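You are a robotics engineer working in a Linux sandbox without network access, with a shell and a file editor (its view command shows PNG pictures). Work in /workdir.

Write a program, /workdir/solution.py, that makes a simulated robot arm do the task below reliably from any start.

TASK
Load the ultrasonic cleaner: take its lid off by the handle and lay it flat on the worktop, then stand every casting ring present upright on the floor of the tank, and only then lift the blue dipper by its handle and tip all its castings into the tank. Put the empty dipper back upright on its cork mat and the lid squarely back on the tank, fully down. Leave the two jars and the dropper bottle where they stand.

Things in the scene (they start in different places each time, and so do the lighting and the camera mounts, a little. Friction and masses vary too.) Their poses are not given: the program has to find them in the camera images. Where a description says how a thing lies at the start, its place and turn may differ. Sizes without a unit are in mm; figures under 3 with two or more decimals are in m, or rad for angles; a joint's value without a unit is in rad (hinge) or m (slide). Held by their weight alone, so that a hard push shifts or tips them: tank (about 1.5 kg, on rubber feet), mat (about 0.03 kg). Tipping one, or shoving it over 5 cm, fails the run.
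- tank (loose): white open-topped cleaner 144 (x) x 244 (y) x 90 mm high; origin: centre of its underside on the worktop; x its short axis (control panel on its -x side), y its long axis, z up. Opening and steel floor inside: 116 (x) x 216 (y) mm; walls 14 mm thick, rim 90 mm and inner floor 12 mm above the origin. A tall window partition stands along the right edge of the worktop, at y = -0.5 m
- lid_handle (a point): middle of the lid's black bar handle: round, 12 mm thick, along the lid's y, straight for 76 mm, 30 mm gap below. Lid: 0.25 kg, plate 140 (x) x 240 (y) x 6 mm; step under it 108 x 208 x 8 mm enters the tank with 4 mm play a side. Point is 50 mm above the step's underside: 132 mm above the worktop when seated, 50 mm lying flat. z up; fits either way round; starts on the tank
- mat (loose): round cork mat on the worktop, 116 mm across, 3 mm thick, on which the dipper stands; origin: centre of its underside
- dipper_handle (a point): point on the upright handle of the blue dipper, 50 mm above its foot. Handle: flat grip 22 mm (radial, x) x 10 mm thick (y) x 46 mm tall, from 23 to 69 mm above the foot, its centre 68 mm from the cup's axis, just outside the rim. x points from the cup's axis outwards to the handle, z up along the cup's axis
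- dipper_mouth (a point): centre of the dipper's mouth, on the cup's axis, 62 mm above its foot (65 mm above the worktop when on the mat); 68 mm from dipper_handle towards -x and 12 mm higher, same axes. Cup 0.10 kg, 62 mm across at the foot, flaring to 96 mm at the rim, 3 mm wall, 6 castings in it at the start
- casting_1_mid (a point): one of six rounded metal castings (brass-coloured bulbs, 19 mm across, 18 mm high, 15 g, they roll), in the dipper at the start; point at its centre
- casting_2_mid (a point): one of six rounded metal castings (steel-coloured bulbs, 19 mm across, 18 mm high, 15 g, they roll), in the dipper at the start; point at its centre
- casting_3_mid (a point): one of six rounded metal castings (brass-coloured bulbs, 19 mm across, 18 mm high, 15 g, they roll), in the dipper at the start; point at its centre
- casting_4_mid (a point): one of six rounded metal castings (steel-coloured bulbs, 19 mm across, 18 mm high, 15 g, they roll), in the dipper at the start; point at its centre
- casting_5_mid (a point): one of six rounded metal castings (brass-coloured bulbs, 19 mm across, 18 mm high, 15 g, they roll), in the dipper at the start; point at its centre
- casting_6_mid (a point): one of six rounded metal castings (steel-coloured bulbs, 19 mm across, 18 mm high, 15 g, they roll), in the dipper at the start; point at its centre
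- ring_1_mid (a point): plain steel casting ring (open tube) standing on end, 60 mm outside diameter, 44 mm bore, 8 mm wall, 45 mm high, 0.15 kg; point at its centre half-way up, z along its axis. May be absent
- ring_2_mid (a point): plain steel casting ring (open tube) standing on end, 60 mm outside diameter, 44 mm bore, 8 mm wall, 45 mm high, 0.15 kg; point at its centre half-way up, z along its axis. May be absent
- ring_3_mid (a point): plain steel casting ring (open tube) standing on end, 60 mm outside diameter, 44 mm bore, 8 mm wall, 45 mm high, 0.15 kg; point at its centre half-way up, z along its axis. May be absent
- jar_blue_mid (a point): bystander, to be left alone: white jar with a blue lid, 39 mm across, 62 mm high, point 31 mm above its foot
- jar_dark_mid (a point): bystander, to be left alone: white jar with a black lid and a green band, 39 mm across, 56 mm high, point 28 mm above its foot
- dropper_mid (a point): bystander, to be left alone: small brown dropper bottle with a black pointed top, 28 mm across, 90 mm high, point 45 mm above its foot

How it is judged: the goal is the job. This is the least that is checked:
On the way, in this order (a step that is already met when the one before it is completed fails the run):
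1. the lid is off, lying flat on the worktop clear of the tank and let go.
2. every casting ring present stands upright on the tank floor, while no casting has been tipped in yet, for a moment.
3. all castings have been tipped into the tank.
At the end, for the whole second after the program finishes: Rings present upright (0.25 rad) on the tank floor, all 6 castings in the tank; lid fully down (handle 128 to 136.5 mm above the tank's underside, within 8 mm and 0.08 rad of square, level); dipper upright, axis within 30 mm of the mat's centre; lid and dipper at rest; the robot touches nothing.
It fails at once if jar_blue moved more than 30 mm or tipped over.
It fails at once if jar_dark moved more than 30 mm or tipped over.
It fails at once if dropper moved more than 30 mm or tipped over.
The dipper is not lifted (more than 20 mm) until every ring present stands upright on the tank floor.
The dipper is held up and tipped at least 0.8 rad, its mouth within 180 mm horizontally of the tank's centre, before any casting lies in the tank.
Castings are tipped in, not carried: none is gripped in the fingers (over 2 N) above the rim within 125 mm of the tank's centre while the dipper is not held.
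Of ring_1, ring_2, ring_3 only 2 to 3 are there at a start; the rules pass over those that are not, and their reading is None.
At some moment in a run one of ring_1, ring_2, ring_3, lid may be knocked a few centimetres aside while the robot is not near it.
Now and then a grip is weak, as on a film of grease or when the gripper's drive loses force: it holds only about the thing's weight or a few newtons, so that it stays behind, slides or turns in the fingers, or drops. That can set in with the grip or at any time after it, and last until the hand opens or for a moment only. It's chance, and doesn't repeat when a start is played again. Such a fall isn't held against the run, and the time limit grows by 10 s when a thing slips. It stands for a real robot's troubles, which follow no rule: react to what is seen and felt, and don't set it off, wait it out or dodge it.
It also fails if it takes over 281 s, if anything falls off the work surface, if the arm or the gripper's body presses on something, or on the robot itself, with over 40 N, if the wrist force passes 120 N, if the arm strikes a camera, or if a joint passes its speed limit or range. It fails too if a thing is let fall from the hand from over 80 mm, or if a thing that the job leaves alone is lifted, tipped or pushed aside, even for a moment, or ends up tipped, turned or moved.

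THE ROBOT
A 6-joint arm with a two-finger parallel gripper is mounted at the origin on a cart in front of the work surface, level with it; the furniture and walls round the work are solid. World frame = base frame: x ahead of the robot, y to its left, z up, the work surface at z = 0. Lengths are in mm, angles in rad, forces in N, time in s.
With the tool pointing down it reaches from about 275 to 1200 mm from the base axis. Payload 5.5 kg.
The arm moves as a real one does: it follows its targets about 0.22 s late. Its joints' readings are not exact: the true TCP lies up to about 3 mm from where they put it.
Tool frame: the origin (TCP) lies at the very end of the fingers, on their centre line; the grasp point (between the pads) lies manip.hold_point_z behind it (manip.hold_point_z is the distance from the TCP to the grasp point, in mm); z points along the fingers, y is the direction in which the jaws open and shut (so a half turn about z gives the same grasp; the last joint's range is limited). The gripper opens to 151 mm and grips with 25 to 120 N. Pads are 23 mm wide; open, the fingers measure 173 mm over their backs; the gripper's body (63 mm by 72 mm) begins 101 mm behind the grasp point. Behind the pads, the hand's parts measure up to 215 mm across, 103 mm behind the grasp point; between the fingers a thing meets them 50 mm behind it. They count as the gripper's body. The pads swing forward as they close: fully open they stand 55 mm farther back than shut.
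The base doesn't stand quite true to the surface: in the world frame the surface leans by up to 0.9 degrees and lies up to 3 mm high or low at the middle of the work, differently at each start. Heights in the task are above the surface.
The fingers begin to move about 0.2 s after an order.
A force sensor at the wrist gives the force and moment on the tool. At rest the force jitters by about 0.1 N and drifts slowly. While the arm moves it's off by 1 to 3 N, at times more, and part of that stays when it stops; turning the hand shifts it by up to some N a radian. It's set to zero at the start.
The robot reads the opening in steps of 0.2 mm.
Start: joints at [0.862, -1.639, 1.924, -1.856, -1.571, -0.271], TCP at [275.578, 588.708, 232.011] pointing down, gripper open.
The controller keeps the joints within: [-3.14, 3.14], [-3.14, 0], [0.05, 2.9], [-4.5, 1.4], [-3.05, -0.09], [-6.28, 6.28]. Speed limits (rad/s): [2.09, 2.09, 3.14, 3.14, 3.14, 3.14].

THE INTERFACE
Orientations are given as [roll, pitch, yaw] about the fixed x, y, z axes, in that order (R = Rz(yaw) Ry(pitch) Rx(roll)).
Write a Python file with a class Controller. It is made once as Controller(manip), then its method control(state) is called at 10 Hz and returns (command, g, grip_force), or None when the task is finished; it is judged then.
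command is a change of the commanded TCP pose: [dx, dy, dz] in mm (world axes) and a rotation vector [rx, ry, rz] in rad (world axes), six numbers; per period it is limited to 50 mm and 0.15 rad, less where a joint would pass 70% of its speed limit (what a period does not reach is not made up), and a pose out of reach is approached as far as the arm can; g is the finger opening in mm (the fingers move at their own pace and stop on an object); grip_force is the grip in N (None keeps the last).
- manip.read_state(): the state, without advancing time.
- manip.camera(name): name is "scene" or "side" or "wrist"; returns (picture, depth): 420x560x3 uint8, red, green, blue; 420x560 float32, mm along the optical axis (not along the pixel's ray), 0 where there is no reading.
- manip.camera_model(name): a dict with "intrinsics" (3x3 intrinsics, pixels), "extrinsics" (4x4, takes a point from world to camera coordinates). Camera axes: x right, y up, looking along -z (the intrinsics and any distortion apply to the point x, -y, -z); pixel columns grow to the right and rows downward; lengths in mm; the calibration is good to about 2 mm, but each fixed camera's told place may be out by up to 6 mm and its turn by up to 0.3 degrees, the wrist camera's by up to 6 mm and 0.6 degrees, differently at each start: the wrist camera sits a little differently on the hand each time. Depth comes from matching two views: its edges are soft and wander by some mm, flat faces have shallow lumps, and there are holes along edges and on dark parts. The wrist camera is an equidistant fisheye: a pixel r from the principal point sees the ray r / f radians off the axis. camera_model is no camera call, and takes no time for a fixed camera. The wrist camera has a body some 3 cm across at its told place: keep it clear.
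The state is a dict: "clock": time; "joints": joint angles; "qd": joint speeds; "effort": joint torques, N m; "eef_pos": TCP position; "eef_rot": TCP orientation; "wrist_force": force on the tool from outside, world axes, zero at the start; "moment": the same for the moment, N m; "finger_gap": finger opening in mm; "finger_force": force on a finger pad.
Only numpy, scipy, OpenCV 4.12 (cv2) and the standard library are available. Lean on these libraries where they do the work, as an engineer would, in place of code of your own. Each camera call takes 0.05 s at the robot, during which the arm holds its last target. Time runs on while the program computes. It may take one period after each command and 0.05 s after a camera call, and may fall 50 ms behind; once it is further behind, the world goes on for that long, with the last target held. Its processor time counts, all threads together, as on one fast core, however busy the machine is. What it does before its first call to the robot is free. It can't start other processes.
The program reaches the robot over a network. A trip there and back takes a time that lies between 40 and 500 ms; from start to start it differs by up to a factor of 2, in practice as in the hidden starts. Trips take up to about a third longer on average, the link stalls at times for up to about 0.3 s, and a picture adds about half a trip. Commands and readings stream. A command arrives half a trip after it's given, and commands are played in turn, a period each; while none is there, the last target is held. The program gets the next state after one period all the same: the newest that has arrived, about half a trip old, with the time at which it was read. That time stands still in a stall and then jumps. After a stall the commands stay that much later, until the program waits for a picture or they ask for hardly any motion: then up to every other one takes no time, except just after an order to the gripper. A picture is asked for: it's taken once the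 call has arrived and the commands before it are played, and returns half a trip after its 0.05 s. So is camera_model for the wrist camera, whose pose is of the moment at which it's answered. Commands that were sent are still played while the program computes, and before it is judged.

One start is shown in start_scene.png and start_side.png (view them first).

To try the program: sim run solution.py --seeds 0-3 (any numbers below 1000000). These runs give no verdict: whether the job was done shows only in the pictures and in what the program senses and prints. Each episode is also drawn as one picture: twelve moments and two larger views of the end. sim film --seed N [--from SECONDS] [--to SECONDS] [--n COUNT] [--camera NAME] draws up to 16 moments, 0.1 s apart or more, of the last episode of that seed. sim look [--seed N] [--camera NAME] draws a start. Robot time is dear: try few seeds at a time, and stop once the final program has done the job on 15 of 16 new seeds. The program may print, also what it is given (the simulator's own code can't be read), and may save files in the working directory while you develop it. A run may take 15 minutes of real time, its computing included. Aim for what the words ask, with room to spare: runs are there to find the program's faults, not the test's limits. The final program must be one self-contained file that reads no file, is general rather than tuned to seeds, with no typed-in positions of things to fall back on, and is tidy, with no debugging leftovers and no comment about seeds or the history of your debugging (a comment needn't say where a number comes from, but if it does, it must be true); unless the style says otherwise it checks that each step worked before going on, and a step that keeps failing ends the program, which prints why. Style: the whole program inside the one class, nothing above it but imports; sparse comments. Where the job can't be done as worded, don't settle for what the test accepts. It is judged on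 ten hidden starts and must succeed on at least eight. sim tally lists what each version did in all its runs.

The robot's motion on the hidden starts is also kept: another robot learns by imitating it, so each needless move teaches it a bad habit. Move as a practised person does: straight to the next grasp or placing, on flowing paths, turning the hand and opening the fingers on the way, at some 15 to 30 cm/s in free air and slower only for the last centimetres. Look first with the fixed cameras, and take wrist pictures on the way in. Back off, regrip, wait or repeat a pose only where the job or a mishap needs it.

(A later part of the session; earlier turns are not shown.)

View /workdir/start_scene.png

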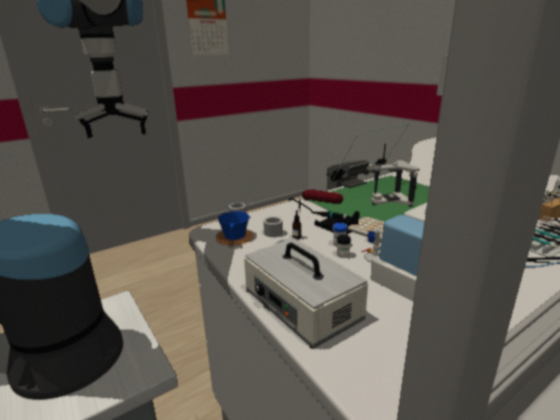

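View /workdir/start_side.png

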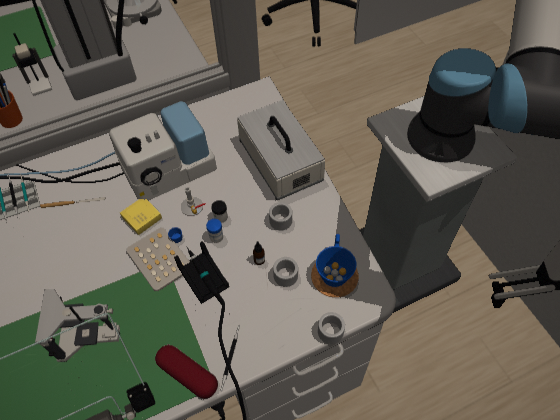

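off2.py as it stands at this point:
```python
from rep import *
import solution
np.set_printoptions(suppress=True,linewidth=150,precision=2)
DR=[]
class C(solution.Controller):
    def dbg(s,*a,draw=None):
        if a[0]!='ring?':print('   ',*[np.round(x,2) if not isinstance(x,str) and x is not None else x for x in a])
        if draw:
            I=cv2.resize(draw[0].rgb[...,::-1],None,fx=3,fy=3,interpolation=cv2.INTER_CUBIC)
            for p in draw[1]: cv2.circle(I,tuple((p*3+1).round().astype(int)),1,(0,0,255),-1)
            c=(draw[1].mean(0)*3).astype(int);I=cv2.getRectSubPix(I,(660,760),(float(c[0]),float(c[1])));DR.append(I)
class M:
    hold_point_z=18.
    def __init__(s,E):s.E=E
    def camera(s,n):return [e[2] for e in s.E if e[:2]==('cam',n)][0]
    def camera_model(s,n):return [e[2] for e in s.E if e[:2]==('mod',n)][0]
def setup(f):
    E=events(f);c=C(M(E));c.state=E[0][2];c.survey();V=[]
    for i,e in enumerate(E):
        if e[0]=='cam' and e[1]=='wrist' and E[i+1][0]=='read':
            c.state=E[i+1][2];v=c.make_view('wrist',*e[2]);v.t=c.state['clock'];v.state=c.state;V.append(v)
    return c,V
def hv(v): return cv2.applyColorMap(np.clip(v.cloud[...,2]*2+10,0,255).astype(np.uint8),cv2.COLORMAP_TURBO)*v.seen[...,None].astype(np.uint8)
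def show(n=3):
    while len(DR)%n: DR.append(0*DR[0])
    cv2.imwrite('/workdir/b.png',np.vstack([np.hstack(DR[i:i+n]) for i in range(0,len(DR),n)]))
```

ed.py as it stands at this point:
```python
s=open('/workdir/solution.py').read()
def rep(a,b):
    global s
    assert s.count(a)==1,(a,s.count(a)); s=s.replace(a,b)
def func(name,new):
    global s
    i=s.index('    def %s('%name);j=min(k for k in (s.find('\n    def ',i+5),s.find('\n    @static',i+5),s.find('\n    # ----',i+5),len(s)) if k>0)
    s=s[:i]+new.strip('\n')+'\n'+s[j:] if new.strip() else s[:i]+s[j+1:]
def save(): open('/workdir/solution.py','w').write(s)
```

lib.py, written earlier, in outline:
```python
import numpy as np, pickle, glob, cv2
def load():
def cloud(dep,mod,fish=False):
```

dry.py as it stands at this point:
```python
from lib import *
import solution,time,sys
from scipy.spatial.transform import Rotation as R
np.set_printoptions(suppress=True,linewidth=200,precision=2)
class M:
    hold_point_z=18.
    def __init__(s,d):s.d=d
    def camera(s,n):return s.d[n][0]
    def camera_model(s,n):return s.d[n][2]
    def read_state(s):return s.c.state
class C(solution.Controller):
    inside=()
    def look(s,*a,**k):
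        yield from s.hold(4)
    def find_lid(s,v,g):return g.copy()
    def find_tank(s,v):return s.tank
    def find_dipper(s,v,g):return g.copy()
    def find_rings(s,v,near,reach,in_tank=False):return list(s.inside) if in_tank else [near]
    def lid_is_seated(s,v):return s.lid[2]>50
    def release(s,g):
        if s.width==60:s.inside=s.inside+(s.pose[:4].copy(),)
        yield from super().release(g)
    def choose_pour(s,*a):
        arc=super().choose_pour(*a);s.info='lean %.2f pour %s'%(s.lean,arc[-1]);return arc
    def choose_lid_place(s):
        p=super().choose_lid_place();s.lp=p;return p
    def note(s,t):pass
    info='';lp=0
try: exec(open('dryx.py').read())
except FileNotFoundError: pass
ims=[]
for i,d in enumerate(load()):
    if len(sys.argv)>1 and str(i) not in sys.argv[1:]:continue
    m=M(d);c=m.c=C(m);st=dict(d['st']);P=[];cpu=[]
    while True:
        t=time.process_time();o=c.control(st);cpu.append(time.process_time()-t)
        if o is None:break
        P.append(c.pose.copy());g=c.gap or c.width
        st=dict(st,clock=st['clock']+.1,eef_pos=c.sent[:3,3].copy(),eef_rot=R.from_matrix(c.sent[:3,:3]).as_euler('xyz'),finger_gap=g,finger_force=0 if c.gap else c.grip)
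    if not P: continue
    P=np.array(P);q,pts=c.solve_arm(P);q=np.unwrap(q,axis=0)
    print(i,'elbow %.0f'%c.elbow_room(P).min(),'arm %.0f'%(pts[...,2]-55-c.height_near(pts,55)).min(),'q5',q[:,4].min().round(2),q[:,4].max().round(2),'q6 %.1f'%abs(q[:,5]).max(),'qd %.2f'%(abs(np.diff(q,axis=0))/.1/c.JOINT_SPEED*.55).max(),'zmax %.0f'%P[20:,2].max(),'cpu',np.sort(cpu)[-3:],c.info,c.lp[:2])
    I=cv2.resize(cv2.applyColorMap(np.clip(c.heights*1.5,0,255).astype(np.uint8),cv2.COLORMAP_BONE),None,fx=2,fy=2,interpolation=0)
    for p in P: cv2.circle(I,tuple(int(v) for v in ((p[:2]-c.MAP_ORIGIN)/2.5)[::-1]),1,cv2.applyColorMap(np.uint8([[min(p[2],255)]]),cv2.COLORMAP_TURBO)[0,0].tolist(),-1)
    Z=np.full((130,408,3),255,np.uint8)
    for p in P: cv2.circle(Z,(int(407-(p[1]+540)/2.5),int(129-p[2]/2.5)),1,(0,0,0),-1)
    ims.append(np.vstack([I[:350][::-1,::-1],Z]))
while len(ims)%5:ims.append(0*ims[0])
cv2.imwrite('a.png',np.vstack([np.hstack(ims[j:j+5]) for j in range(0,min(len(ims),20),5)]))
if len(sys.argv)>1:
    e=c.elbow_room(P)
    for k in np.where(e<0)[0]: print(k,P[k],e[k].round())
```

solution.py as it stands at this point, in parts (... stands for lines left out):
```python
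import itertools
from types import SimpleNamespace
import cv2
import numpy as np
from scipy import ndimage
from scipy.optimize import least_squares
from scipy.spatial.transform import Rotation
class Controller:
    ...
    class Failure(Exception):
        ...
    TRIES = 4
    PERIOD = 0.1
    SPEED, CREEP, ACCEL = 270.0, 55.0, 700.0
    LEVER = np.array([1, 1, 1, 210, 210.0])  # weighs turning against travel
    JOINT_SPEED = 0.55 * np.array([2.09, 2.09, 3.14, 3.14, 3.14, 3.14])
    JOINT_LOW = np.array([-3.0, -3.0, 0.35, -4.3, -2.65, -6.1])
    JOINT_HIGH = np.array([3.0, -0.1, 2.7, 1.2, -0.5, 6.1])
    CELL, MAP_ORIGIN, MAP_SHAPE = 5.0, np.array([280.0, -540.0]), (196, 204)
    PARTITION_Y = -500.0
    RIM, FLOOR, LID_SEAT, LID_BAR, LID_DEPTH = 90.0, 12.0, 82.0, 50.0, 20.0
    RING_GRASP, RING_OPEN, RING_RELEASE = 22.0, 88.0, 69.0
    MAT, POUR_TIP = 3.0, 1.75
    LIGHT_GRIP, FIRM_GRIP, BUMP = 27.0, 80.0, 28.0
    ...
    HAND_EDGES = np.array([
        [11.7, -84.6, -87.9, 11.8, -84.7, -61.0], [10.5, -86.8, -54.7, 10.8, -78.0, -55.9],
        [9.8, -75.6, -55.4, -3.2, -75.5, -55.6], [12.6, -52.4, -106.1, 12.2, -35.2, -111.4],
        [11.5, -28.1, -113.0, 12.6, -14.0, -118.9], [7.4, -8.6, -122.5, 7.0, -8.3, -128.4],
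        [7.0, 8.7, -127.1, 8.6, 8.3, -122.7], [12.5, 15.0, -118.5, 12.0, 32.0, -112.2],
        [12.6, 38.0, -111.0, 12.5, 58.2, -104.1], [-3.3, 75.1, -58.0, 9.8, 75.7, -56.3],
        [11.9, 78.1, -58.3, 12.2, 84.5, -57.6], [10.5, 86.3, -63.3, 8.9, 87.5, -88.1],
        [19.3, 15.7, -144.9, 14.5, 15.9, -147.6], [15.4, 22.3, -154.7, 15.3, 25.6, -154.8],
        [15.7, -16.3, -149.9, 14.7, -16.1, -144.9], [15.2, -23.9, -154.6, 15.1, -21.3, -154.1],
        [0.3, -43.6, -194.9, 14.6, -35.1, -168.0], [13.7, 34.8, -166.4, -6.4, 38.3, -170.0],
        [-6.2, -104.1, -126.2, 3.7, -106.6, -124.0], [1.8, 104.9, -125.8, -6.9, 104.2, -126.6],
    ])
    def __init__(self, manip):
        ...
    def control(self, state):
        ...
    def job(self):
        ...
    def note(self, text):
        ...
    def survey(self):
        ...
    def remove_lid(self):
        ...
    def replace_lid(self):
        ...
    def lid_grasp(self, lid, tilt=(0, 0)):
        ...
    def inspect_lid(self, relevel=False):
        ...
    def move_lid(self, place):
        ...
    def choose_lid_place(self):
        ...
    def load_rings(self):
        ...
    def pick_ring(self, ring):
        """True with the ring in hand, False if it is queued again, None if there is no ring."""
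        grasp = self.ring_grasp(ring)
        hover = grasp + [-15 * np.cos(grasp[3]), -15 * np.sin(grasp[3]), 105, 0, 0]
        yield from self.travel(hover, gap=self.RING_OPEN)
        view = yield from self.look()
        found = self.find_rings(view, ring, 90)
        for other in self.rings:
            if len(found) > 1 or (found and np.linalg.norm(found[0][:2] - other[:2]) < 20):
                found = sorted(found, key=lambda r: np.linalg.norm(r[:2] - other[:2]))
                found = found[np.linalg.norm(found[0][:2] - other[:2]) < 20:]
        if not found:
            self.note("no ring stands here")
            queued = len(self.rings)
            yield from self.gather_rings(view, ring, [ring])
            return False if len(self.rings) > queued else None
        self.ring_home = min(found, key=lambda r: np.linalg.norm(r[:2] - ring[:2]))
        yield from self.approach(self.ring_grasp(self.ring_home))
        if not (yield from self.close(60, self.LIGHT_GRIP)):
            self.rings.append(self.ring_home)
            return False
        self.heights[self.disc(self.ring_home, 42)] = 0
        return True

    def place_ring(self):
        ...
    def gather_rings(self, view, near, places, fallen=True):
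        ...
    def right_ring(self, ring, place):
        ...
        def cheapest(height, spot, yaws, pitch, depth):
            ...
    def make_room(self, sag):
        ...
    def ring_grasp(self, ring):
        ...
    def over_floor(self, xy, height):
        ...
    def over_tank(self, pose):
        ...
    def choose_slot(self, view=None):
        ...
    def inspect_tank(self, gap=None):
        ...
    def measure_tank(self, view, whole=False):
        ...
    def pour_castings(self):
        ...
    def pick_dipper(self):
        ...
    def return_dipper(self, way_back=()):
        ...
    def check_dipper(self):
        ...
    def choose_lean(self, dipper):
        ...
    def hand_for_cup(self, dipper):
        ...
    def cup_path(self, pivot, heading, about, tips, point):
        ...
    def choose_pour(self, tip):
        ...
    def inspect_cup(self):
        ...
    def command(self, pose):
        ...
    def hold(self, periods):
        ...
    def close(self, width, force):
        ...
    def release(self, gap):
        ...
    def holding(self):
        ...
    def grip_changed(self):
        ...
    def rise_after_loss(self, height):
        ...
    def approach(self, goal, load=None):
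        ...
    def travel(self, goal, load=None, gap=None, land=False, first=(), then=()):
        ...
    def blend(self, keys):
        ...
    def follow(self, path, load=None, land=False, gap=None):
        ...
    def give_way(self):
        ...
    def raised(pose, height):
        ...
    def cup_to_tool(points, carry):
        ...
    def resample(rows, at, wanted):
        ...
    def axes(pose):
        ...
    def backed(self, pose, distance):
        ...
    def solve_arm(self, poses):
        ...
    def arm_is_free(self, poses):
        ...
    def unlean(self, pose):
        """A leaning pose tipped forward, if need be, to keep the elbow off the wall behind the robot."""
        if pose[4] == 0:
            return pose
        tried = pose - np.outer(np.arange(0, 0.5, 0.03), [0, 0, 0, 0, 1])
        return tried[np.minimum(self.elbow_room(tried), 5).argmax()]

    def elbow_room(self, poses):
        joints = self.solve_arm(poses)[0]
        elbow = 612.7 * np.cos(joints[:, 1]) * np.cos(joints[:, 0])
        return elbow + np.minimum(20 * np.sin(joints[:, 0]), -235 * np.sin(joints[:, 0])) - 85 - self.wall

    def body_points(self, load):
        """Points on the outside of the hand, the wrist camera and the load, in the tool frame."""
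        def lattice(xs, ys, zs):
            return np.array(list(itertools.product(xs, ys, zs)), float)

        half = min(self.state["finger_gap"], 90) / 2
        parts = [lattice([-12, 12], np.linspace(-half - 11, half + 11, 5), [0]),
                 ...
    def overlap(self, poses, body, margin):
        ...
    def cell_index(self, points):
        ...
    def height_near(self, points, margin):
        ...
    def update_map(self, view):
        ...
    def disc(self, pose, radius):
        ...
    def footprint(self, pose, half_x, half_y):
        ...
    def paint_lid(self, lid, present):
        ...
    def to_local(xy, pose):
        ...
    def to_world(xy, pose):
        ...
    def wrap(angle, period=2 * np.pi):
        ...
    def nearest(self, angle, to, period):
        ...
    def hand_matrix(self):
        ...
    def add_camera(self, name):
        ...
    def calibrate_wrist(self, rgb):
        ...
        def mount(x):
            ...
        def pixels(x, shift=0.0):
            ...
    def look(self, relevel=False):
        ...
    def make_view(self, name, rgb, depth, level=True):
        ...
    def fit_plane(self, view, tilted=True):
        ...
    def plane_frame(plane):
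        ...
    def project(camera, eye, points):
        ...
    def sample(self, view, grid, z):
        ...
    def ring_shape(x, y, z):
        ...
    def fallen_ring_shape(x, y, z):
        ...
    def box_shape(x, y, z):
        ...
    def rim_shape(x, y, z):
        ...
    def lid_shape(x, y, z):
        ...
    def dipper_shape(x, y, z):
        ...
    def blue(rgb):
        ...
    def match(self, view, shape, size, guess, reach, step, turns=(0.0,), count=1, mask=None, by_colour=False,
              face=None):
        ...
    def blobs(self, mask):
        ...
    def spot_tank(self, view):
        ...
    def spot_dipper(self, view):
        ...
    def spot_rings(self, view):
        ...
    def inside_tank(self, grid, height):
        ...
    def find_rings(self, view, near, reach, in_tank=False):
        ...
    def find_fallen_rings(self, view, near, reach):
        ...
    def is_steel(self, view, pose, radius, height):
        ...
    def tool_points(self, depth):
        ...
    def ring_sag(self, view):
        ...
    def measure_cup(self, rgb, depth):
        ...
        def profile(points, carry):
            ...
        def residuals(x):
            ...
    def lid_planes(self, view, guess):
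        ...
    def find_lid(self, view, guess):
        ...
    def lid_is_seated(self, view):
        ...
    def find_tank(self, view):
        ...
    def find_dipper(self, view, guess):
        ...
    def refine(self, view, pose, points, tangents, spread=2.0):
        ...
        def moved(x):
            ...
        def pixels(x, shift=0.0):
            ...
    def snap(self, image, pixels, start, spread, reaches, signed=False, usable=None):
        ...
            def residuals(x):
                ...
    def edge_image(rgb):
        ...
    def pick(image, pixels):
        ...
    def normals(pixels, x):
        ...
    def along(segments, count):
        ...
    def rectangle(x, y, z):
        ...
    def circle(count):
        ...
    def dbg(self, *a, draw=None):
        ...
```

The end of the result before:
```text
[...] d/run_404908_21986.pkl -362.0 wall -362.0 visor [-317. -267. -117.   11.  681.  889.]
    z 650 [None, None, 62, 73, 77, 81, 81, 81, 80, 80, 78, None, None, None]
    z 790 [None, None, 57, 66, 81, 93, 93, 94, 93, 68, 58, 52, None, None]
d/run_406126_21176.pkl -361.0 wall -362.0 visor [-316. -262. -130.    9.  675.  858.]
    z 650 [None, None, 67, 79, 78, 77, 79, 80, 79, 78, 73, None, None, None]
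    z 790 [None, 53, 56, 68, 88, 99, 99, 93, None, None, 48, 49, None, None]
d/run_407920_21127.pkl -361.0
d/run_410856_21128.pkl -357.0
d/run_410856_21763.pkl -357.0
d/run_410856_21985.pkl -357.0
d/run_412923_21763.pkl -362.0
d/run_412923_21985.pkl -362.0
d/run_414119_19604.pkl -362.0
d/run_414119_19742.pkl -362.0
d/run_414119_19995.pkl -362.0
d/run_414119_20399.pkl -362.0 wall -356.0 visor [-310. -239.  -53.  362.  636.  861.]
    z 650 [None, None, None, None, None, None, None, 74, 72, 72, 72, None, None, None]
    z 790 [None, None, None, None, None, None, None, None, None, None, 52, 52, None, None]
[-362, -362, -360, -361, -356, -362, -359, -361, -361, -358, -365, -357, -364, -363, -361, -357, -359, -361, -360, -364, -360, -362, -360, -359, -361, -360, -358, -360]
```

```bash
cd /workdir && export OMP_NUM_THREADS=1 OPENBLAS_NUM_THREADS=1; cat > wall3.py <<'E'
from off2 import *
import glob
from scipy.spatial import ConvexHull,cKDTree
C.dbg=lambda *a,**k:None
QQ=[]
for f in ['d/run_404908_21127.pkl','d/run_404908_21986.pkl','d/run_402930_21162.pkl','d/run_406126_21176.pkl']:
    c,V=setup(f);P=[]
    for v in V:
        c.state=v.state;w=c.make_view('wrist',v.rgb,v.depth,level=False)
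        p=w.cloud[w.seen&w.solid];P.append(p[(p[:,0]<-200)&(p[:,0]>-420)&(p[:,2]>550)&(abs(p[:,1])<400)])
    P=np.vstack(P)
    w=np.median(P[(P[:,1]>40)|(P[:,2]<640),0]);Q=P[(P[:,0]>w+35)&(P[:,1]<60)];Q[:,0]+=-361-w;QQ.append(Q)
Q=np.vstack(QQ);t=cKDTree(Q);Q=Q[t.query(Q,12)[0][:,-1]<7];H=ConvexHull(Q)
S=np.vstack([np.random.dirichlet([1,1,1],300)@Q[s] for s in H.simplices]);np.save('visor.npy',S);T=cKDTree(S)
print(S.min(0),S.max(0))
for z in (700,725,750,775,800):print(z,[int(S[(abs(S[:,1]-y)<6)&(abs(S[:,2]-z)<12),0].max(initial=-999)) for y in range(-130,40,10)])
for f in sorted(glob.glob('d/run_*.pkl')):
    q=np.array([e[2]['joints'] for e in events(f) if e[0]=='st']);q1,q2=q[:,0],q[:,1]
    out=np.c_[np.cos(q1),np.sin(q1),0*q1];ac=np.c_[-np.sin(q1),np.cos(q1),0*q1]
    E=612.7*np.cos(q2)[:,None]*out+np.c_[0*q1,0*q1,180.7-612.7*np.sin(q2)]
    d=np.min([T.query(E+o*ac)[0]-58 for o in (54,80,110,140)],0);k=d.argmin()
    print(f,len(q),k,d[k].round(),E[k].round(),q1[k].round(2))
E
python3 wall3.py
```

```text
[-325.87 -140.03  673.75] [-261.18   29.91  858.59]
700 [-999, -291, -280, -276, -275, -274, -274, -274, -275, -274, -275, -275, -276, -280, -291, -999, -999]
725 [-302, -292, -281, -274, -272, -271, -271, -272, -271, -272, -272, -272, -274, -281, -291, -304, -999]
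750 [-303, -295, -284, -274, -269, -269, -268, -268, -268, -269, -269, -270, -274, -284, -293, -304, -999]
775 [-305, -296, -286, -275, -268, -266, -266, -266, -266, -266, -267, -269, -274, -285, -294, -305, -317]
800 [-306, -297, -288, -277, -268, -264, -263, -263, -263, -263, -264, -268, -277, -287, -297, -307, -317]
d/run_397403_21766.pkl 1 0 101.0 [-27. -32. 792.] 0.86
d/run_397403_21985.pkl 379 18 -7.0 [-213.  -50.  753.] 0.23
d/run_402930_21162.pkl 574 20 10.0 [-211.  -31.  755.] 0.14
d/run_404046_21127.pkl 579 20 -0.0 [-223.  -32.  751.] 0.14
d/run_404908_21127.pkl 721 19 -19.0 [-234.  -44.  745.] 0.19
d/run_404908_21763.pkl 1 0 101.0 [-27. -32. 792.] 0.86
d/run_404908_21986.pkl 859 19 -19.0 [-233.  -46.  746.] 0.19
d/run_406126_21176.pkl 571 488 -1.0 [-256.   -6.  737.] 0.02
d/run_407920_21127.pkl 98 18 -13.0 [-221.  -49.  750.] 0.22
d/run_410856_21128.pkl 248 19 1.0 [-213.  -39.  754.] 0.18
d/run_410856_21763.pkl 1 0 101.0 [-27. -32. 792.] 0.86
d/run_410856_21985.pkl 350 349 -1.0 [-194.  -69.  758.] 0.34
d/run_412923_21763.pkl 1 0 101.0 [-27. -32. 792.] 0.86
d/run_412923_21985.pkl 140 21 -2.0 [-217.  -40.  752.] 0.18
d/run_414119_19604.pkl 145 18 34.0 [-172.  -42.  767.] 0.24
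d/run_414119_19742.pkl 348 347 31.0 [-291.   45.  718.] -0.15
d/run_414119_19995.pkl 1 0 101.0 [-27. -32. 792.] 0.86
d/run_414119_20399.pkl 543 375 -8.0 [-223.  -42.  750.] 0.18
```

```bash
cd /workdir && export OMP_NUM_THREADS=1 OPENBLAS_NUM_THREADS=1; grep -n -i -B12 -A3 "visor" all.log | tail -50; python3 - <<'E'
from off2 import *
C.dbg=lambda *a,**k:None
for f,sl in (('d/run_410856_21985.pkl',slice(-16,None)),('d/run_404908_21986.pkl',slice(12,24))):
    c,V=setup(f);E=events(f)
    st=[e[2] for e in E if e[0]=='st'][sl];po=[e[1] for e in E if e[0]=='out'][sl]
    for s,p in zip(st,po):
        q=s['joints'];qq=c.solve_arm(p[None])[0][0]
        el=lambda q:(612.7*np.cos(q[1])*np.array([np.cos(q[0]),np.sin(q[0])])).round()
        print(round(s['clock'],1),el(q),el(qq),p,np.round(q,2),np.round(s['effort']))
E
```

```text
444-      INJECT drop at [387.66 207.75  44.22   0.09   0.13]
445-      69.2 WEAK gap 12.9 f 0.0 [386.84 207.21  40.36] [ 0.17 -0.13  0.93]
446-      69.7 cup [  0.14 -66.19  44.4 ] [  0.14 -66.19  44.4 ] 1 0.62 597
447-    69.7 s: the dipper slipped in the fingers
448-      72.3 dipper 5.84 [466.04 215.43   3.     3.25]
449-      75.2 cup [  0.17 -66.29  32.47] [  0.17 -65.95  32.26] 1 0.56 659
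450-      79.9 cup [  0.14 -67.53  31.89] [  0.17 -65.95  32.26] 1 0.52 0
451-      88.1 lid 4.68 [-10.    30.     0.    -1.65] [0. 0. 1.] [ 452.5 -307.5    0. ]
452-      94.8 lid 3.76 [ 0.    0.    0.   -0.05] [0. 0. 1.] [464.59 -76.8   82.  ]
453-      94.8 seated [ 0.29 -0.19 81.67  0.  ] [95.34 96.69 97.61]
454-      94.8 dipper 9.12 [457.54 209.52   3.     3.14]
455-    Done at 94.8 s
456:seed 4: stopped at 39.30 s: the arm or the gripper's body pressed on something with over 40 N (arm forearm on head_visor_c0) (39.3 s, 1.77 s of it while the program computed)
457-  peaks (forces smoothed over 0.04 s; joint_speed as a share of its limit): {'wrist_N': 12.12, 'joint_speed': 0.44}
458-  printed:
459-      0.0 tank 7.47 [455.43 -61.26   0.    -0.09]
37.3 [-158.  -63.] [-139.  -58.] [416.61 280.75  33.73  -0.09   0.41] [ 0.38 -1.85  2.61 -2.68 -1.74  0.44] [ -2. -12. -41.  -4.  -0.  -0.]
37.6 [-153.  -62.] [-139.  -58.] [416.61 280.75  33.73  -0.09   0.41] [ 0.38 -1.84  2.62 -2.71 -1.75  0.44] [ -1. -10. -38.  -5.  -1.  -0.]
37.6 [-153.  -62.] [-143.  -59.] [416.61 280.75  36.55  -0.09   0.41] [ 0.38 -1.84  2.62 -2.71 -1.75  0.44] [ -0.  -7. -34.  -4.   0.  -0.]
37.8 [-153.  -62.] [-154.  -64.] [416.61 280.75  44.73  -0.09   0.41] [ 0.38 -1.84  2.62 -2.72 -1.75  0.44] [ -1.  -7. -35.  -4.  -0.  -0.]
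37.9 [-153.  -62.] [-164.  -68.] [416.61 280.75  52.91  -0.09   0.41] [ 0.38 -1.84  2.63 -2.72 -1.75  0.44] [ -1.  -7. -35.  -4.  -0.  -0.]
38.0 [-153.  -62.] [-167.  -69.] [416.61 280.75  55.73  -0.09   0.41] [ 0.38 -1.84  2.62 -2.71 -1.75  0.44] [  0. -12. -37.  -5.  -0.   0.]
38.0 [-155.  -63.] [-167.  -69.] [416.61 280.75  55.73  -0.09   0.41] [ 0.38 -1.85  2.62 -2.71 -1.75  0.44] [  0. -16. -41.  -6.  -1.  -0.]
38.1 [-161.  -65.] [-167.  -69.] [416.61 280.75  55.73  -0.09   0.41] [ 0.38 -1.86  2.62 -2.69 -1.75  0.44] [ -0. -13. -40.  -6.  -1.   0.]
38.3 [-169.  -68.] [-167.  -69.] [416.61 280.75  55.73  -0.09   0.41] [ 0.38 -1.87  2.61 -2.67 -1.75  0.44] [ -1.  -6. -39.  -6.  -1.  -0.]
38.4 [-174.  -70.] [-171.  -69.] [416.62 280.69  57.88  -0.09   0.4 ] [ 0.38 -1.88  2.61 -2.66 -1.75  0.44] [ -1.  -5. -39.  -6.  -1.   0.]
38.7 [-178.  -72.] [-177.  -69.] [416.97 279.55  62.14  -0.09   0.38] [ 0.38 -1.89  2.6  -2.64 -1.75  0.44] [ -0.  -8. -41.  -6.  -1.  -0.]
38.8 [-179.  -72.] [-190.  -67.] [418.63 273.99  70.18  -0.09   0.34] [ 0.38 -1.89  2.6  -2.64 -1.75  0.44] [ -2.  -9. -43.  -5.  -0.  -0.]
38.8 [-179.  -72.] [-207.  -61.] [422.3  261.77  81.61  -0.09   0.3 ] [ 0.38 -1.89  2.6  -2.64 -1.75  0.44] [ -2.  -9. -43.  -5.  -0.  -0.]
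39.0 [-183.  -72.] [-225.  -50.] [427.89 243.13  95.41  -0.09   0.25] [ 0.37 -1.9   2.59 -2.61 -1.74  0.44] [  1.  -7. -40.  -6.  -1.   0.]
39.1 [-186.  -71.] [-238.  -36.] [434.11 222.39 108.92  -0.08   0.21] [ 0.36 -1.9   2.58 -2.58 -1.73  0.43] [ -7. -11. -46.  -5.  -0.  -1.]
39.2 [-194.  -69.] [-245.  -21.] [440.4  201.41 122.21  -0.08   0.17] [ 0.34 -1.91  2.56 -2.53 -1.71  0.41] [-11. -11. -46.  -5.  -0.  -1.]
2.6 [-129.  -84.] [-197.  -66.] [386.67 314.43 220.39   1.31   0.  ] [ 0.58 -1.83  2.1  -1.86 -1.58 -0.66] [ -1. -22. -47.  -5.  -0.  -0.]
2.7 [-143.  -85.] [-210.  -58.] [394.54 288.96 218.55   1.32   0.  ] [ 0.53 -1.85  2.12 -1.86 -1.58 -0.71] [ -1. -21. -47.  -5.  -0.  -0.]
2.8 [-160.  -83.] [-223.  -47.] [402.01 263.36 216.7    1.34   0.  ] [ 0.48 -1.87  2.14 -1.85 -1.58 -0.78] [ -1. -18. -47.  -5.  -0.  -0.]
2.9 [-177.  -80.] [-233.  -35.] [409.04 237.64 214.84   1.35   0.  ] [ 0.42 -1.89  2.16 -1.85 -1.57 -0.86] [ -1. -16. -47.  -5.  -0.  -0.]
3.0 [-192.  -74.] [-243.  -22.] [415.66 211.82 212.98   1.37   0.  ] [ 0.37 -1.91  2.17 -1.85 -1.57 -0.92] [ -1. -14. -48.  -5.  -0.  -0.]
3.1 [-209.  -65.] [-249.   -7.] [421.88 185.9  211.11   1.39   0.  ] [ 0.3  -1.94  2.19 -1.84 -1.57 -1.01] [ -1. -12. -48.  -5.  -0.  -0.]
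3.2 [-220.  -57.] [-254.    9.] [427.7  159.89 209.23   1.4    0.  ] [ 0.25 -1.95  2.2  -1.84 -1.57 -1.07] [ -1. -10. -47.  -5.  -0.  -0.]
3.3 [-233.  -46.] [-257.   24.] [433.11 133.79 207.34   1.42   0.  ] [ 0.19 -1.97  2.21 -1.83 -1.57 -1.15] [ -1.  -9. -48.  -5.  -0.  -0.]
3.4 [-244.  -31.] [-257.   40.] [438.07 107.6  205.45   1.44   0.  ] [ 0.13 -1.98  2.23 -1.83 -1.57 -1.23] [ -0.  -7. -48.  -5.  -0.  -0.]
3.5 [-253.  -15.] [-255.   56.] [442.63  81.35 203.55   1.45   0.  ] [ 0.06 -2.    2.24 -1.83 -1.57 -1.32] [ -0.  -6. -48.  -5.  -0.  -0.]
3.6 [-259.   -1.] [-251.   71.] [446.78  55.03 201.65   1.47   0.  ] [ 0.   -2.01  2.25 -1.83 -1.57 -1.39] [ -0.  -5. -48.  -5.  -0.  -0.]
3.7 [-263.   14.] [-244.   84.] [450.65  28.66 199.75   1.48   0.  ] [-0.06 -2.02  2.25 -1.83 -1.57 -1.46] [  0.  -4. -48.  -5.  -0.  -0.]
```

```bash
cd /workdir && sim film --help 2>&1 | tail -20; sim film --seed 4 --from 38.9 --to 39.3 --n 4; ls pics
```

```text
usage: sim film [-h] [--seed SEED] [--from START] [--to STOP] [--n N]
                [--camera CAMERA]

options:
  -h, --help       show this help message and exit
  --seed SEED
  --from START
  --to STOP
  --n N
  --camera CAMERA
picture: /workdir/pics/part_7_4.png
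film_29_0.png
film_30_1.png
film_31_1.png
film_33_1.png
film_39_2.png
film_39_3.png
film_39_4.png
film_39_5.png
film_39_6.png
film_39_7.png
film_47_0.png
film_47_3.png
film_47_4.png
film_47_8.png
part_0_1.png
part_1_1.png
part_2_1.png
part_3_1.png
part_4_3.png
part_5_3.png
part_6_4.png
part_7_4.png
```

View /workdir/pics/part_7_4.png

```bash
cd /workdir && export OMP_NUM_THREADS=1 OPENBLAS_NUM_THREADS=1; cat > w4.py <<'E'
from off2 import *
import glob
from scipy.spatial import cKDTree
C.dbg=lambda *a,**k:None
T=cKDTree(np.load('visor.npy'))
for f in sorted(glob.glob('d/run_*.pkl')):
    E=events(f)
    q=np.array([e[2]['joints'] for e in E if e[0]=='st'])
    if len(q)<5: continue
    c,V=setup(f);c.surface=c.surface@c.plane_frame(c.fit_plane(c.make_view('wrist',V[0].rgb,V[0].depth,level=False) if not setattr(c,'state',V[0].state) else 0))
    q1,q2=q[:,0],q[:,1];S=np.linalg.inv(c.surface)
    out=np.c_[np.cos(q1),np.sin(q1),0*q1];ac=np.c_[-np.sin(q1),np.cos(q1),0*q1]
    El=612.7*np.cos(q2)[:,None]*out+np.c_[0*q1,0*q1,180.7-612.7*np.sin(q2)];El=El@S[:3,:3].T+S[:3,3]
    print(f,'tilt',(c.surface[:2,2]*750).round(),'wall',c.wall.round(),[int(El[(El[:,1]<y)&(El[:,1]>y-15),0].min(initial=0)) for y in (-70,-55,-40,-25,-10,5,20,35,50)])
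E
python3 w4.py
```

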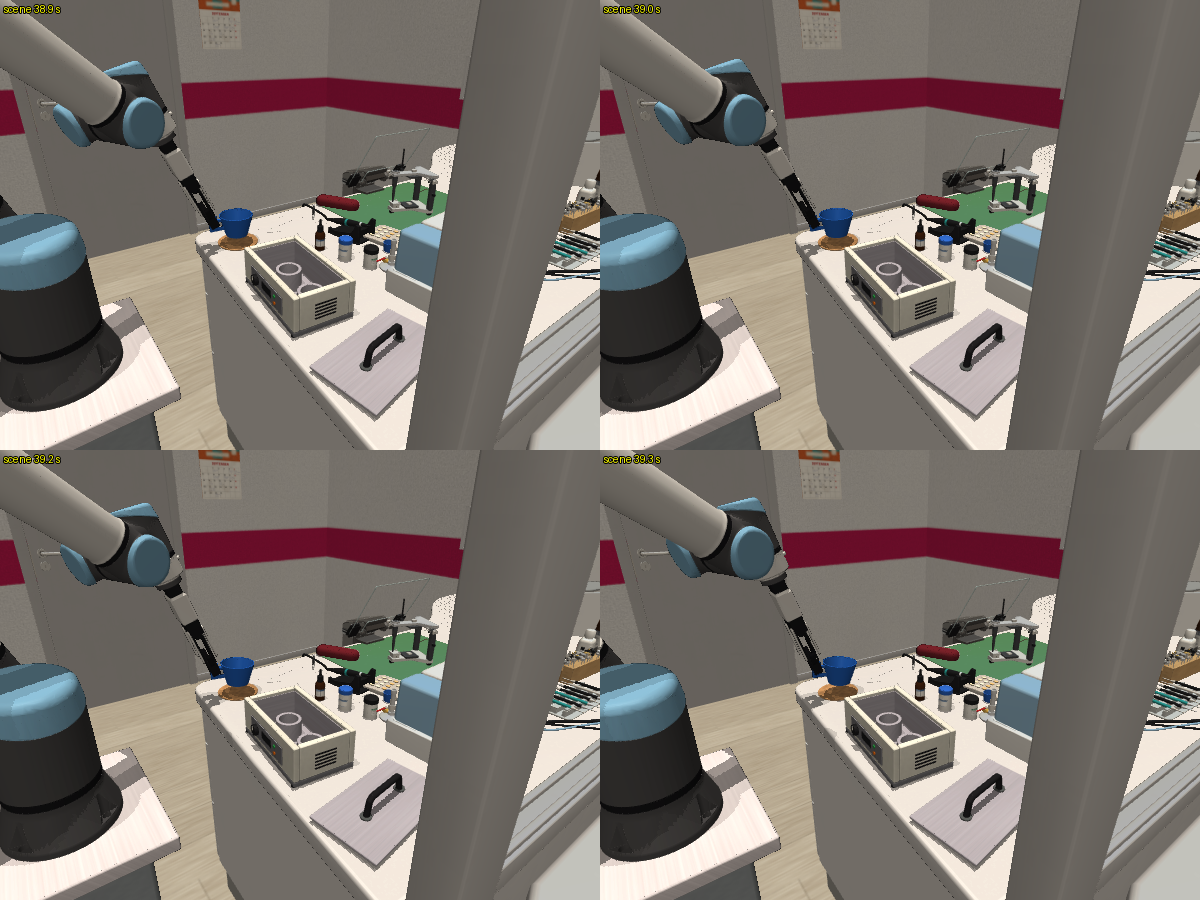

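```text
d/run_397403_21985.pkl tilt [ -0. -10.] wall -362.0 [-144, -188, -213, -222, -229, -236, -239, -240, -239]
d/run_402930_21162.pkl tilt [ 8. -6.] wall -360.0 [0, -172, -196, -207, -228, -239, -249, -257, -267]
d/run_404046_21127.pkl tilt [ -0. -16.] wall -362.0 [0, -162, -186, -211, -222, -233, -258, -268, -270]
d/run_404908_21127.pkl tilt [-11.  -8.] wall -362.0 [-165, -196, -206, -222, -241, -250, -256, -261, -264]
d/run_404908_21986.pkl tilt [-12.  -9.] wall -362.0 [-165, -197, -208, -221, -232, -254, -259, -263, -266]
d/run_406126_21176.pkl tilt [ -4. -14.] wall -361.0 [0, -113, -159, -185, -212, -233, -264, -271, -272]
d/run_407920_21127.pkl tilt [ -2. -12.] wall -361.0 [-152, -196, -207, -226, -235, -240, -243, -244, -242]
d/run_410856_21128.pkl tilt [ 7. -3.] wall -357.0 [-142, -183, -207, -227, -237, -244, -249, -252, -254]
d/run_410856_21985.pkl tilt [ 7. -3.] wall -357.0 [-150, -201, -214, -223, -233, -242, -248, -252, -255]
d/run_412923_21985.pkl tilt [ 4. -3.] wall -362.0 [-164, -197, -209, -228, -237, -243, -247, -249, -250]
d/run_414119_19604.pkl tilt [11. -4.] wall -362.0 [0, -160, -177, -186, -188, -186, -177, -163, -138]
d/run_414119_19742.pkl tilt [11. -4.] wall -362.0 [0, -159, -174, -184, -187, -185, -177, -162, -301]
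d/run_414119_20399.pkl tilt [10. -4.] wall -362.0 [0, -157, -228, -239, -243, -250, -254, -256, -256]
```

```bash
cd /workdir && export OMP_NUM_THREADS=1 OPENBLAS_NUM_THREADS=1; python3 - <<'E'
from ed import *
import ed
func('elbow_room','''
    def elbow_room(self, poses):
        """How much further the elbow may go towards the wall behind the robot and what hangs on it."""
        joints = self.solve_arm(poses)[0]
        elbow = 612.7 * np.cos(joints[:, 1]) * np.cos(joints[:, 0])
        return elbow - self.wall - np.maximum(125 + 200 * np.sin(joints[:, 0]), 85 - 20 * np.sin(joints[:, 0]))
''')
rep('''        found = self.find_rings(view, ring, 90)
        for other in self.rings:
            if len(found) > 1 or (found and np.linalg.norm(found[0][:2] - other[:2]) < 20):
                found = sorted(found, key=lambda r: np.linalg.norm(r[:2] - other[:2]))
                found = found[np.linalg.norm(found[0][:2] - other[:2]) < 20:]
''','''        found = [seen for seen in self.find_rings(view, ring, 90)
                 if all(np.linalg.norm(seen[:2] - queued[:2]) > 20 for queued in self.rings)]
''')
save()
E
python3 dry.py 2>&1 | grep -v Done
```

```text
0 elbow 0 arm 108 q5 -1.93 -1.53 q6 2.1 qd 0.50 zmax 217 cpu [0.08 0.48 1.72] lean 0.41 pour [475.57 -94.44 217.15  -0.05  -1.34] [ 452.5 -307.5]
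1 elbow 0 arm 88 q5 -1.61 -1.49 q6 2.6 qd 0.46 zmax 223 cpu [0.09 0.49 0.89] lean 0.21 pour [518.76  71.56 220.71  -0.35  -1.54] [ 437.5 -272.5]
2 elbow 5 arm 131 q5 -2.19 -1.42 q6 2.8 qd 0.44 zmax 272 cpu [0.07 0.4  0.96] lean 0.41 pour [ 498.1  -183.58  217.15    0.4    -1.34] [1082.5 -122.5]
3 elbow 1 arm 23 q5 -2.31 -1.55 q6 2.3 qd 0.45 zmax 224 cpu [0.07 0.43 0.85] lean 0.05 pour [439.42 -97.08 223.58   0.7   -1.7 ] [ 457.5 -302.5]
4 elbow -2 arm 131 q5 -2.47 -1.55 q6 2.2 qd 0.49 zmax 221 cpu [0.08 0.5  0.96] lean 0.17 pour [442.19 -86.65 221.43   1.    -1.58] [ 457.5 -287.5]
5 elbow -1 arm 85 q5 -2.28 -1.46 q6 2.3 qd 0.46 zmax 221 cpu [0.08 0.44 1.23] lean 0.21 pour [417.25 -87.59 220.71   0.7   -1.54] [ 467.5 -287.5]
6 elbow -8 arm 131 q5 -2.37 -1.24 q6 3.9 qd 0.48 zmax 217 cpu [0.08 0.46 1.1 ] lean 0.41 pour [406.41 -99.5  217.15   0.85  -1.34] [ 462.5 -322.5]
7 elbow -12 arm 128 q5 -1.91 -1.5 q6 2.4 qd 0.53 zmax 218 cpu [0.07 0.43 0.93] lean 0.37 pour [398.12   2.72 217.85   0.25  -1.38] [ 432.5 -277.5]
8 elbow 1 arm 40 q5 -2.45 -1.52 q6 3.0 qd 0.47 zmax 268 cpu [0.07 0.35 0.76] lean 0.09 pour [ 446.97 -130.94  222.87    0.85   -1.66] [1077.5 -132.5]
9 elbow -1 arm 81 q5 -2.31 -1.56 q6 2.3 qd 0.43 zmax 274 cpu [0.25 0.51 1.12] lean 0.01 pour [514.62 -21.03 274.3    0.85  -1.74] [ 467.5 -287.5]
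10 elbow 1 arm 73 q5 -2.5 -1.43 q6 2.1 qd 0.50 zmax 222 cpu [0.08 0.44 0.86] lean 0.17 pour [ 508.18 -102.88  221.43    1.     -1.58] [ 452.5 -347.5]
11 elbow -6 arm 131 q5 -2.42 -1.46 q6 2.3 qd 0.46 zmax 222 cpu [0.08 0.41 0.91] lean 0.17 pour [ 420.34 -119.75  221.43    0.85   -1.58] [482.5 137.5]
12 elbow -1 arm 83 q5 -2.17 -1.57 q6 2.6 qd 0.44 zmax 224 cpu [0.09 0.44 0.89] lean 0.01 pour [480.49  18.23 224.3    0.7   -1.74] [ 467.5 -262.5]
13 elbow -5 arm 131 q5 -1.82 -1.46 q6 2.8 qd 0.51 zmax 268 cpu [0.11 0.45 0.99] lean 0.41 pour [449.61 -64.33 217.15  -0.05  -1.34] [1067.5 -132.5]
14 elbow 7 arm 34 q5 -2.36 -1.52 q6 3.0 qd 0.43 zmax 301 cpu [0.21 0.51 1.02] lean -0.11 pour [ 484.74 -197.82  301.4     0.55   -1.86] [1082.5 -137.5]
15 elbow -4 arm 56 q5 -2.42 -1.49 q6 2.8 qd 0.46 zmax 270 cpu [0.09 0.49 1.03] lean 0.13 pour [ 417.74 -114.39  222.15    0.85   -1.62] [1067.5 -122.5]
16 elbow 4 arm 74 q5 -2.54 -1.42 q6 2.2 qd 0.54 zmax 221 cpu [0.09 0.49 0.95] lean 0.17 pour [ 482.59 -134.36  221.43    1.     -1.58] [ 457.5 -327.5]
17 elbow -12 arm 131 q5 -2.33 -1.51 q6 2.4 qd 0.46 zmax 274 cpu [0.09 0.5  0.92] lean 0.41 pour [ 493.7  -218.16  217.15    0.55   -1.34] [1052.5 -157.5]
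18 elbow -9 arm 131 q5 -2.1 -1.51 q6 2.8 qd 0.47 zmax 270 cpu [0.09 0.43 0.99] lean 0.41 pour [ 432.25 -164.17  217.15    0.25   -1.34] [1072.5 -122.5]
19 elbow -1 arm 40 q5 -2.01 -1.56 q6 2.2 qd 0.48 zmax 223 cpu [0.08 0.48 0.98] lean 0.09 pour [414.68 -60.34 222.87   0.25  -1.66] [ 452.5 -322.5]
20 elbow -4 arm 85 q5 -2.27 -1.45 q6 2.2 qd 0.44 zmax 221 cpu [0.09 0.5  1.01] lean 0.21 pour [454.22 -76.04 220.71   0.7   -1.54] [ 457.5 -282.5]
21 elbow 0 arm 27 q5 -2.08 -1.55 q6 2.3 qd 0.47 zmax 224 cpu [0.09 0.5  1.  ] lean 0.05 pour [439.2   12.97 223.58   0.55  -1.7 ] [ 462.5 -257.5]
Stopped at 34.1 s: the arm has no room to tip the dipper
22 elbow 6 arm 166 q5 -1.75 -1.57 q6 2.4 qd 0.34 zmax 202 cpu [0.09 0.31 0.99]  [ 487.5 -277.5]
23 elbow 3 arm 131 q5 -2.18 -1.52 q6 2.3 qd 0.43 zmax 274 cpu [0.08 0.44 0.95] lean 0.41 pour [ 492.73 -173.97  217.15    0.4    -1.34] [1062.5 -132.5]
24 elbow -1 arm 104 q5 -1.75 -1.57 q6 2.4 qd 0.46 zmax 222 cpu [0.06 0.46 0.87] lean 0.13 pour [519.27 -13.52 222.15  -0.05  -1.62] [ 482.5 -297.5]
25 elbow -6 arm 22 q5 -2.48 -1.57 q6 3.2 qd 0.50 zmax 277 cpu [0.09 0.49 1.05] lean 0.01 pour [ 458.01 -218.2   239.3     0.7    -1.74] [1067.5 -147.5]
26 elbow -11 arm 23 q5 -1.85 -1.52 q6 2.4 qd 0.49 zmax 224 cpu [0.09 0.49 0.93] lean 0.05 pour [394.35  62.83 223.58   0.25  -1.7 ] [ 442.5 -212.5]
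27 elbow -19 arm 131 q5 -1.84 -1.39 q6 2.4 qd 0.50 zmax 217 cpu [0.11 0.49 0.97] lean 0.41 pour [482.46 -12.13 217.15  -0.2   -1.34] [ 482.5 -292.5]
```

```bash
cd /workdir && export OMP_NUM_THREADS=1 OPENBLAS_NUM_THREADS=1; cat > p22.py <<'E'
from lib import *
import solution
np.set_printoptions(suppress=True,linewidth=200,precision=2)
class M:
    hold_point_z=18.
    def __init__(s,d):s.d=d
    def camera(s,n):return s.d[n][0]
    def camera_model(s,n):return s.d[n][2]
for i,d in enumerate(load()):
    c=solution.Controller(M(d));c.state=d['st'];c.survey();c.choose_lean(c.dipper);g=c.hand_for_cup(c.dipper)
    print(i,c.dipper,c.carry[0].round(2),g,c.solve_arm(g[None])[0][0],c.tank)
E
python3 p22.py; python3 dry.py 27; python3 dry.py 7; python3 dry.py 26;python3 dry.py 17
```

```text
0 [529.33 222.58   3.     2.51] 0.41 [479.31 258.91  36.49  -0.63   0.41] [ 0.43 -1.65  2.46 -2.59 -1.93  1.02] [504.01 -95.87   0.    -0.14]
1 [482.58 272.58   3.     3.35] 0.21 [418.76 259.02  35.4    0.21   0.21] [ 0.19 -1.87  2.56 -2.47 -1.57 -0.02] [545.95  61.63   0.     0.11]
2 [535.02 310.26   3.     3.35] 0.41 [474.55 297.41  36.49   0.21   0.41] [ 0.26 -1.76  2.6  -2.83 -1.59  0.04] [ 524.33 -172.5     0.     -0.06]
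3 [455.43 210.75   3.     3.14] 0.05 [387.33 210.75  35.02   0.     0.05] [ 0.1  -1.9   2.52 -2.24 -1.58  0.1 ] [461.45 -78.53   0.    -0.  ]
4 [475.41 270.17   3.     3.14] 0.17 [409.45 270.17  35.26   0.     0.17] [ 0.26 -1.84  2.52 -2.42 -1.61  0.25] [457.84 -62.29   0.    -0.09]
5 [472.64 278.36   3.     3.77] 0.21 [419.85 240.01  35.4    0.63   0.21] [ 0.05 -1.91  2.58 -2.41 -1.46 -0.57] [439.39 -68.94   0.    -0.  ]
6 [529.3  299.08   3.     3.98] 0.41 [487.93 253.14  36.49   0.84   0.41] [-0.11 -1.84  2.61 -2.59 -1.24 -0.9 ] [425.21 -78.11   0.     0.07]
7 [520.13 229.41   3.     3.35] 0.37 [459.   216.41  36.22   0.21   0.37] [ 0.04 -1.91  2.67 -2.7  -1.51 -0.16] [425.85   9.8    0.    -0.06]
8 [439.87 296.63   3.     3.14] 0.09 [372.49 296.63  35.07   0.     0.09] [ 0.32 -1.83  2.49 -2.32 -1.6   0.32] [ 466.04 -109.24    0.      0.06]
9 [419.99 271.87   3.     3.98] 0.01 [373.94 220.73  35.     0.84   0.01] [ 0.11 -1.89  2.51 -2.19 -1.56 -0.72] [533.56   0.53   0.     0.09]
10 [451.45 216.45   3.     3.98] 0.17 [407.31 167.43  35.26   0.84   0.17] [-0.16 -2.    2.59 -2.26 -1.43 -0.99] [523.82 -78.52   0.    -0.1 ]
11 [455.08 311.85   3.     3.98] 0.17 [410.95 262.84  35.26   0.84   0.17] [ 0.1  -1.88  2.54 -2.36 -1.46 -0.73] [439.45 -98.     0.    -0.06]
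12 [413.59 301.61   3.     3.77] 0.01 [357.91 261.16  35.     0.63   0.01] [ 0.22 -1.87  2.49 -2.2  -1.57 -0.41] [502.43  36.71   0.     0.2 ]
13 [520.78 284.77   3.     3.14] 0.41 [458.96 284.77  36.49   0.     0.41] [ 0.32 -1.76  2.6  -2.8  -1.7   0.3 ] [478.05 -65.75   0.    -0.07]
14 [409.32 233.68   3.     3.14] -0.11 [338.34 233.68  35.11   0.    -0.11] [ 0.15 -1.87  2.46 -2.06 -1.55  0.15] [ 508.78 -183.08    0.      0.09]
15 [444.13 317.55   3.     3.98] 0.13 [399.52 268.01  35.15   0.84   0.13] [ 0.15 -1.87  2.52 -2.33 -1.49 -0.69] [436.83 -92.65   0.    -0.13]
16 [437.99 269.11   3.     4.19] 0.17 [405.01 211.99  35.26   1.05   0.17] [-0.06 -1.94  2.56 -2.27 -1.42 -1.1 ] [ 498.24 -109.99    0.     -0.06]
17 [431.38  98.88   3.     2.09] 0.41 [400.47 152.42  36.49  -1.05   0.41] [ 0.32 -1.81  2.55 -2.39 -1.97  1.35] [ 517.98 -203.27    0.     -0.  ]
18 [439.5  261.57   3.     2.51] 0.41 [389.48 297.91  36.49  -0.63   0.41] [ 0.6  -1.72  2.49 -2.49 -1.96  1.2 ] [ 459.84 -157.13    0.     -0.08]
19 [439.87 299.87   3.     3.35] 0.09 [373.96 285.86  35.07   0.21   0.09] [ 0.28 -1.85  2.51 -2.31 -1.58  0.07] [442.66 -53.19   0.    -0.09]
20 [475.34 269.38   3.     3.77] 0.21 [422.55 231.03  35.4    0.63   0.21] [ 0.02 -1.92  2.58 -2.41 -1.45 -0.6 ] [476.36 -57.39   0.    -0.02]
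21 [422.7  324.27   3.     3.77] 0.05 [367.6  284.24  35.02   0.63   0.05] [ 0.26 -1.85  2.49 -2.26 -1.55 -0.37] [463.75  28.02   0.    -0.09]
22 [394.72 304.74   3.     3.77] -0.07 [337.88 263.44  35.04   0.63  -0.07] [ 0.27 -1.84  2.46 -2.12 -1.6  -0.36] [562.79   6.24   0.     0.02]
23 [540.67 239.04   3.     2.93] 0.41 [480.2  251.89  36.49  -0.21   0.41] [ 0.31 -1.73  2.57 -2.77 -1.77  0.48] [ 518.96 -162.89    0.     -0.05]
24 [482.31 189.33   3.     3.14] 0.13 [415.65 189.33  35.15   0.     0.13] [ 0.04 -1.91  2.55 -2.34 -1.58  0.04] [548.16 -14.97   0.     0.01]
25 [447.58 218.95   3.     3.35] 0.01 [380.27 204.64  35.     0.21   0.01] [ 0.08 -1.9   2.51 -2.19 -1.57 -0.13] [ 479.96 -199.71    0.     -0.02]
26 [441.3  275.51   3.     3.14] 0.05 [373.2  275.51  35.02   0.     0.05] [ 0.26 -1.84  2.49 -2.26 -1.58  0.26] [422.26  69.96   0.     0.04]
27 [514.74 320.02   3.     2.93] 0.41 [454.27 332.87  36.49  -0.21   0.41] [ 0.51 -1.66  2.5  -2.73 -1.84  0.68] [510.37 -17.78   0.    -0.04]
Done at 44.6 s
27 elbow -19 arm 131 q5 -1.84 -1.39 q6 2.4 qd 0.50 zmax 217 cpu [0.1  0.48 0.96] lean 0.41 pour [482.46 -12.13 217.15  -0.2   -1.34] [ 482.5 -292.5]
283 [467.62 295.36 144.46  -0.21   0.3 ] -1.0
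348 [469.4  290.37 146.07  -0.21   0.29] -1.0
366 [461.9  309.96 127.79  -0.15   0.39] -5.0
367 [467.5  293.13 129.34  -0.1    0.38] -13.0
368 [474.69 271.53 128.74  -0.04   0.37] -18.0
369 [482.06 249.41 128.13   0.02   0.36] -19.0
370 [489.42 227.29 127.51   0.08   0.34] -16.0
371 [496.79 205.16 126.9    0.15   0.33] -8.0
Done at 50.9 s
7 elbow -12 arm 128 q5 -1.91 -1.5 q6 2.4 qd 0.53 zmax 218 cpu [0.08 0.48 1.01] lean 0.37 pour [398.12   2.72 217.85   0.25  -1.38] [ 432.5 -277.5]
18 [435.45 189.98 203.15   1.39   0.  ] -1.0
19 [434.12 164.25 201.56   1.41   0.  ] -3.0
20 [432.74 138.51 199.97   1.43   0.  ] -1.0
346 [459.   216.41  58.22   0.21   0.37] -2.0
347 [459.   216.41  58.22   0.21   0.37] -2.0
348 [459.   216.41  58.22   0.21   0.37] -2.0
349 [459.   216.41  58.22   0.21   0.37] -2.0
350 [459.   216.41  60.96   0.21   0.36] -4.0
351 [459.   216.41  66.26   0.21   0.35] -7.0
352 [459.   216.41  76.47   0.21   0.32] -10.0
353 [459.   216.41  92.44   0.21   0.27] -12.0
354 [458.6  215.63 113.6    0.21   0.21] -10.0
355 [456.08 210.75 132.85   0.21   0.15] -6.0
356 [451.22 201.33 149.1    0.21   0.1 ] -2.0
417 [449.62 198.24 156.07   0.21   0.08] -0.0
418 [455.15 208.94 140.95   0.21   0.13] -2.0
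419 [458.25 214.96 122.18   0.21   0.18] -4.0
420 [459.   216.41  99.25   0.21   0.23] -5.0
421 [459.   216.41  76.88   0.21   0.28] -1.0
Done at 48.9 s
26 elbow -11 arm 23 q5 -1.85 -1.52 q6 2.4 qd 0.49 zmax 224 cpu [0.08 0.49 0.99] lean 0.05 pour [394.35  62.83 223.58   0.25  -1.7 ] [ 442.5 -212.5]
16 [432.24 229.68 205.1    1.46   0.  ] -3.0
17 [430.65 203.35 202.94   1.49   0.  ] -8.0
18 [428.99 177.03 200.78   1.51   0.  ] -11.0
19 [427.34 150.7  198.62   1.53   0.  ] -11.0
20 [425.68 124.38 196.46   1.56   0.  ] -8.0
21 [424.19 100.61 194.51   1.58   0.  ] -2.0
22 [423.12  83.58 193.12   1.6    0.  ] -5.0
23 [422.48  73.42 192.28   1.6    0.  ] -7.0
24 [422.26  69.96 192.     1.61   0.  ] -7.0
25 [422.26  69.96 192.     1.61   0.  ] -7.0
26 [422.26  69.96 192.     1.61   0.  ] -7.0
27 [422.26  69.96 192.     1.61   0.  ] -7.0
28 [422.26  69.96 192.     1.61   0.  ] -7.0
29 [422.26  69.96 189.12   1.61   0.  ] -7.0
30 [422.26  69.96 180.78   1.61   0.  ] -4.0
482 [422.26  69.96 179.     1.61   0.  ] -4.0
483 [422.26  69.96 188.69   1.61   0.  ] -6.0
484 [422.26  69.96 192.     1.61   0.  ] -7.0
485 [422.26  69.96 192.     1.61   0.  ] -7.0
486 [422.26  69.96 192.     1.61   0.  ] -7.0
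487 [422.26  69.96 192.     1.61   0.  ] -7.0
488 [422.26  69.96 192.     1.61   0.  ] -7.0
Done at 53.7 s
17 elbow -12 arm 131 q5 -2.33 -1.51 q6 2.4 qd 0.46 zmax 274 cpu [0.08 0.47 0.93] lean 0.41 pour [ 493.7  -218.16  217.15    0.55   -1.34] [1052.5 -157.5]
318 [400.47 152.42  82.74  -1.05   0.08] -3.0
319 [400.47 152.42  68.08  -1.05   0.18] -3.0
336 [400.47 152.42  65.67  -1.05   0.31] -4.0
337 [400.49 152.27  72.03  -1.05   0.23] -9.0
338 [400.81 149.09  80.36  -1.03   0.13] -9.0
339 [401.54 142.    88.6   -1.01   0.06] -3.0
421 [400.6  148.34  88.22  -1.03   0.05] -2.0
422 [400.48 152.12  75.47  -1.05   0.13] -5.0
423 [400.47 152.42  61.9   -1.05   0.23] -1.0
434 [400.47 152.42  71.85  -1.05   0.21] -8.0
435 [400.47 152.42  88.65  -1.05   0.11] -12.0
436 [402.07 151.66 102.22  -1.04   0.04] -5.0
```

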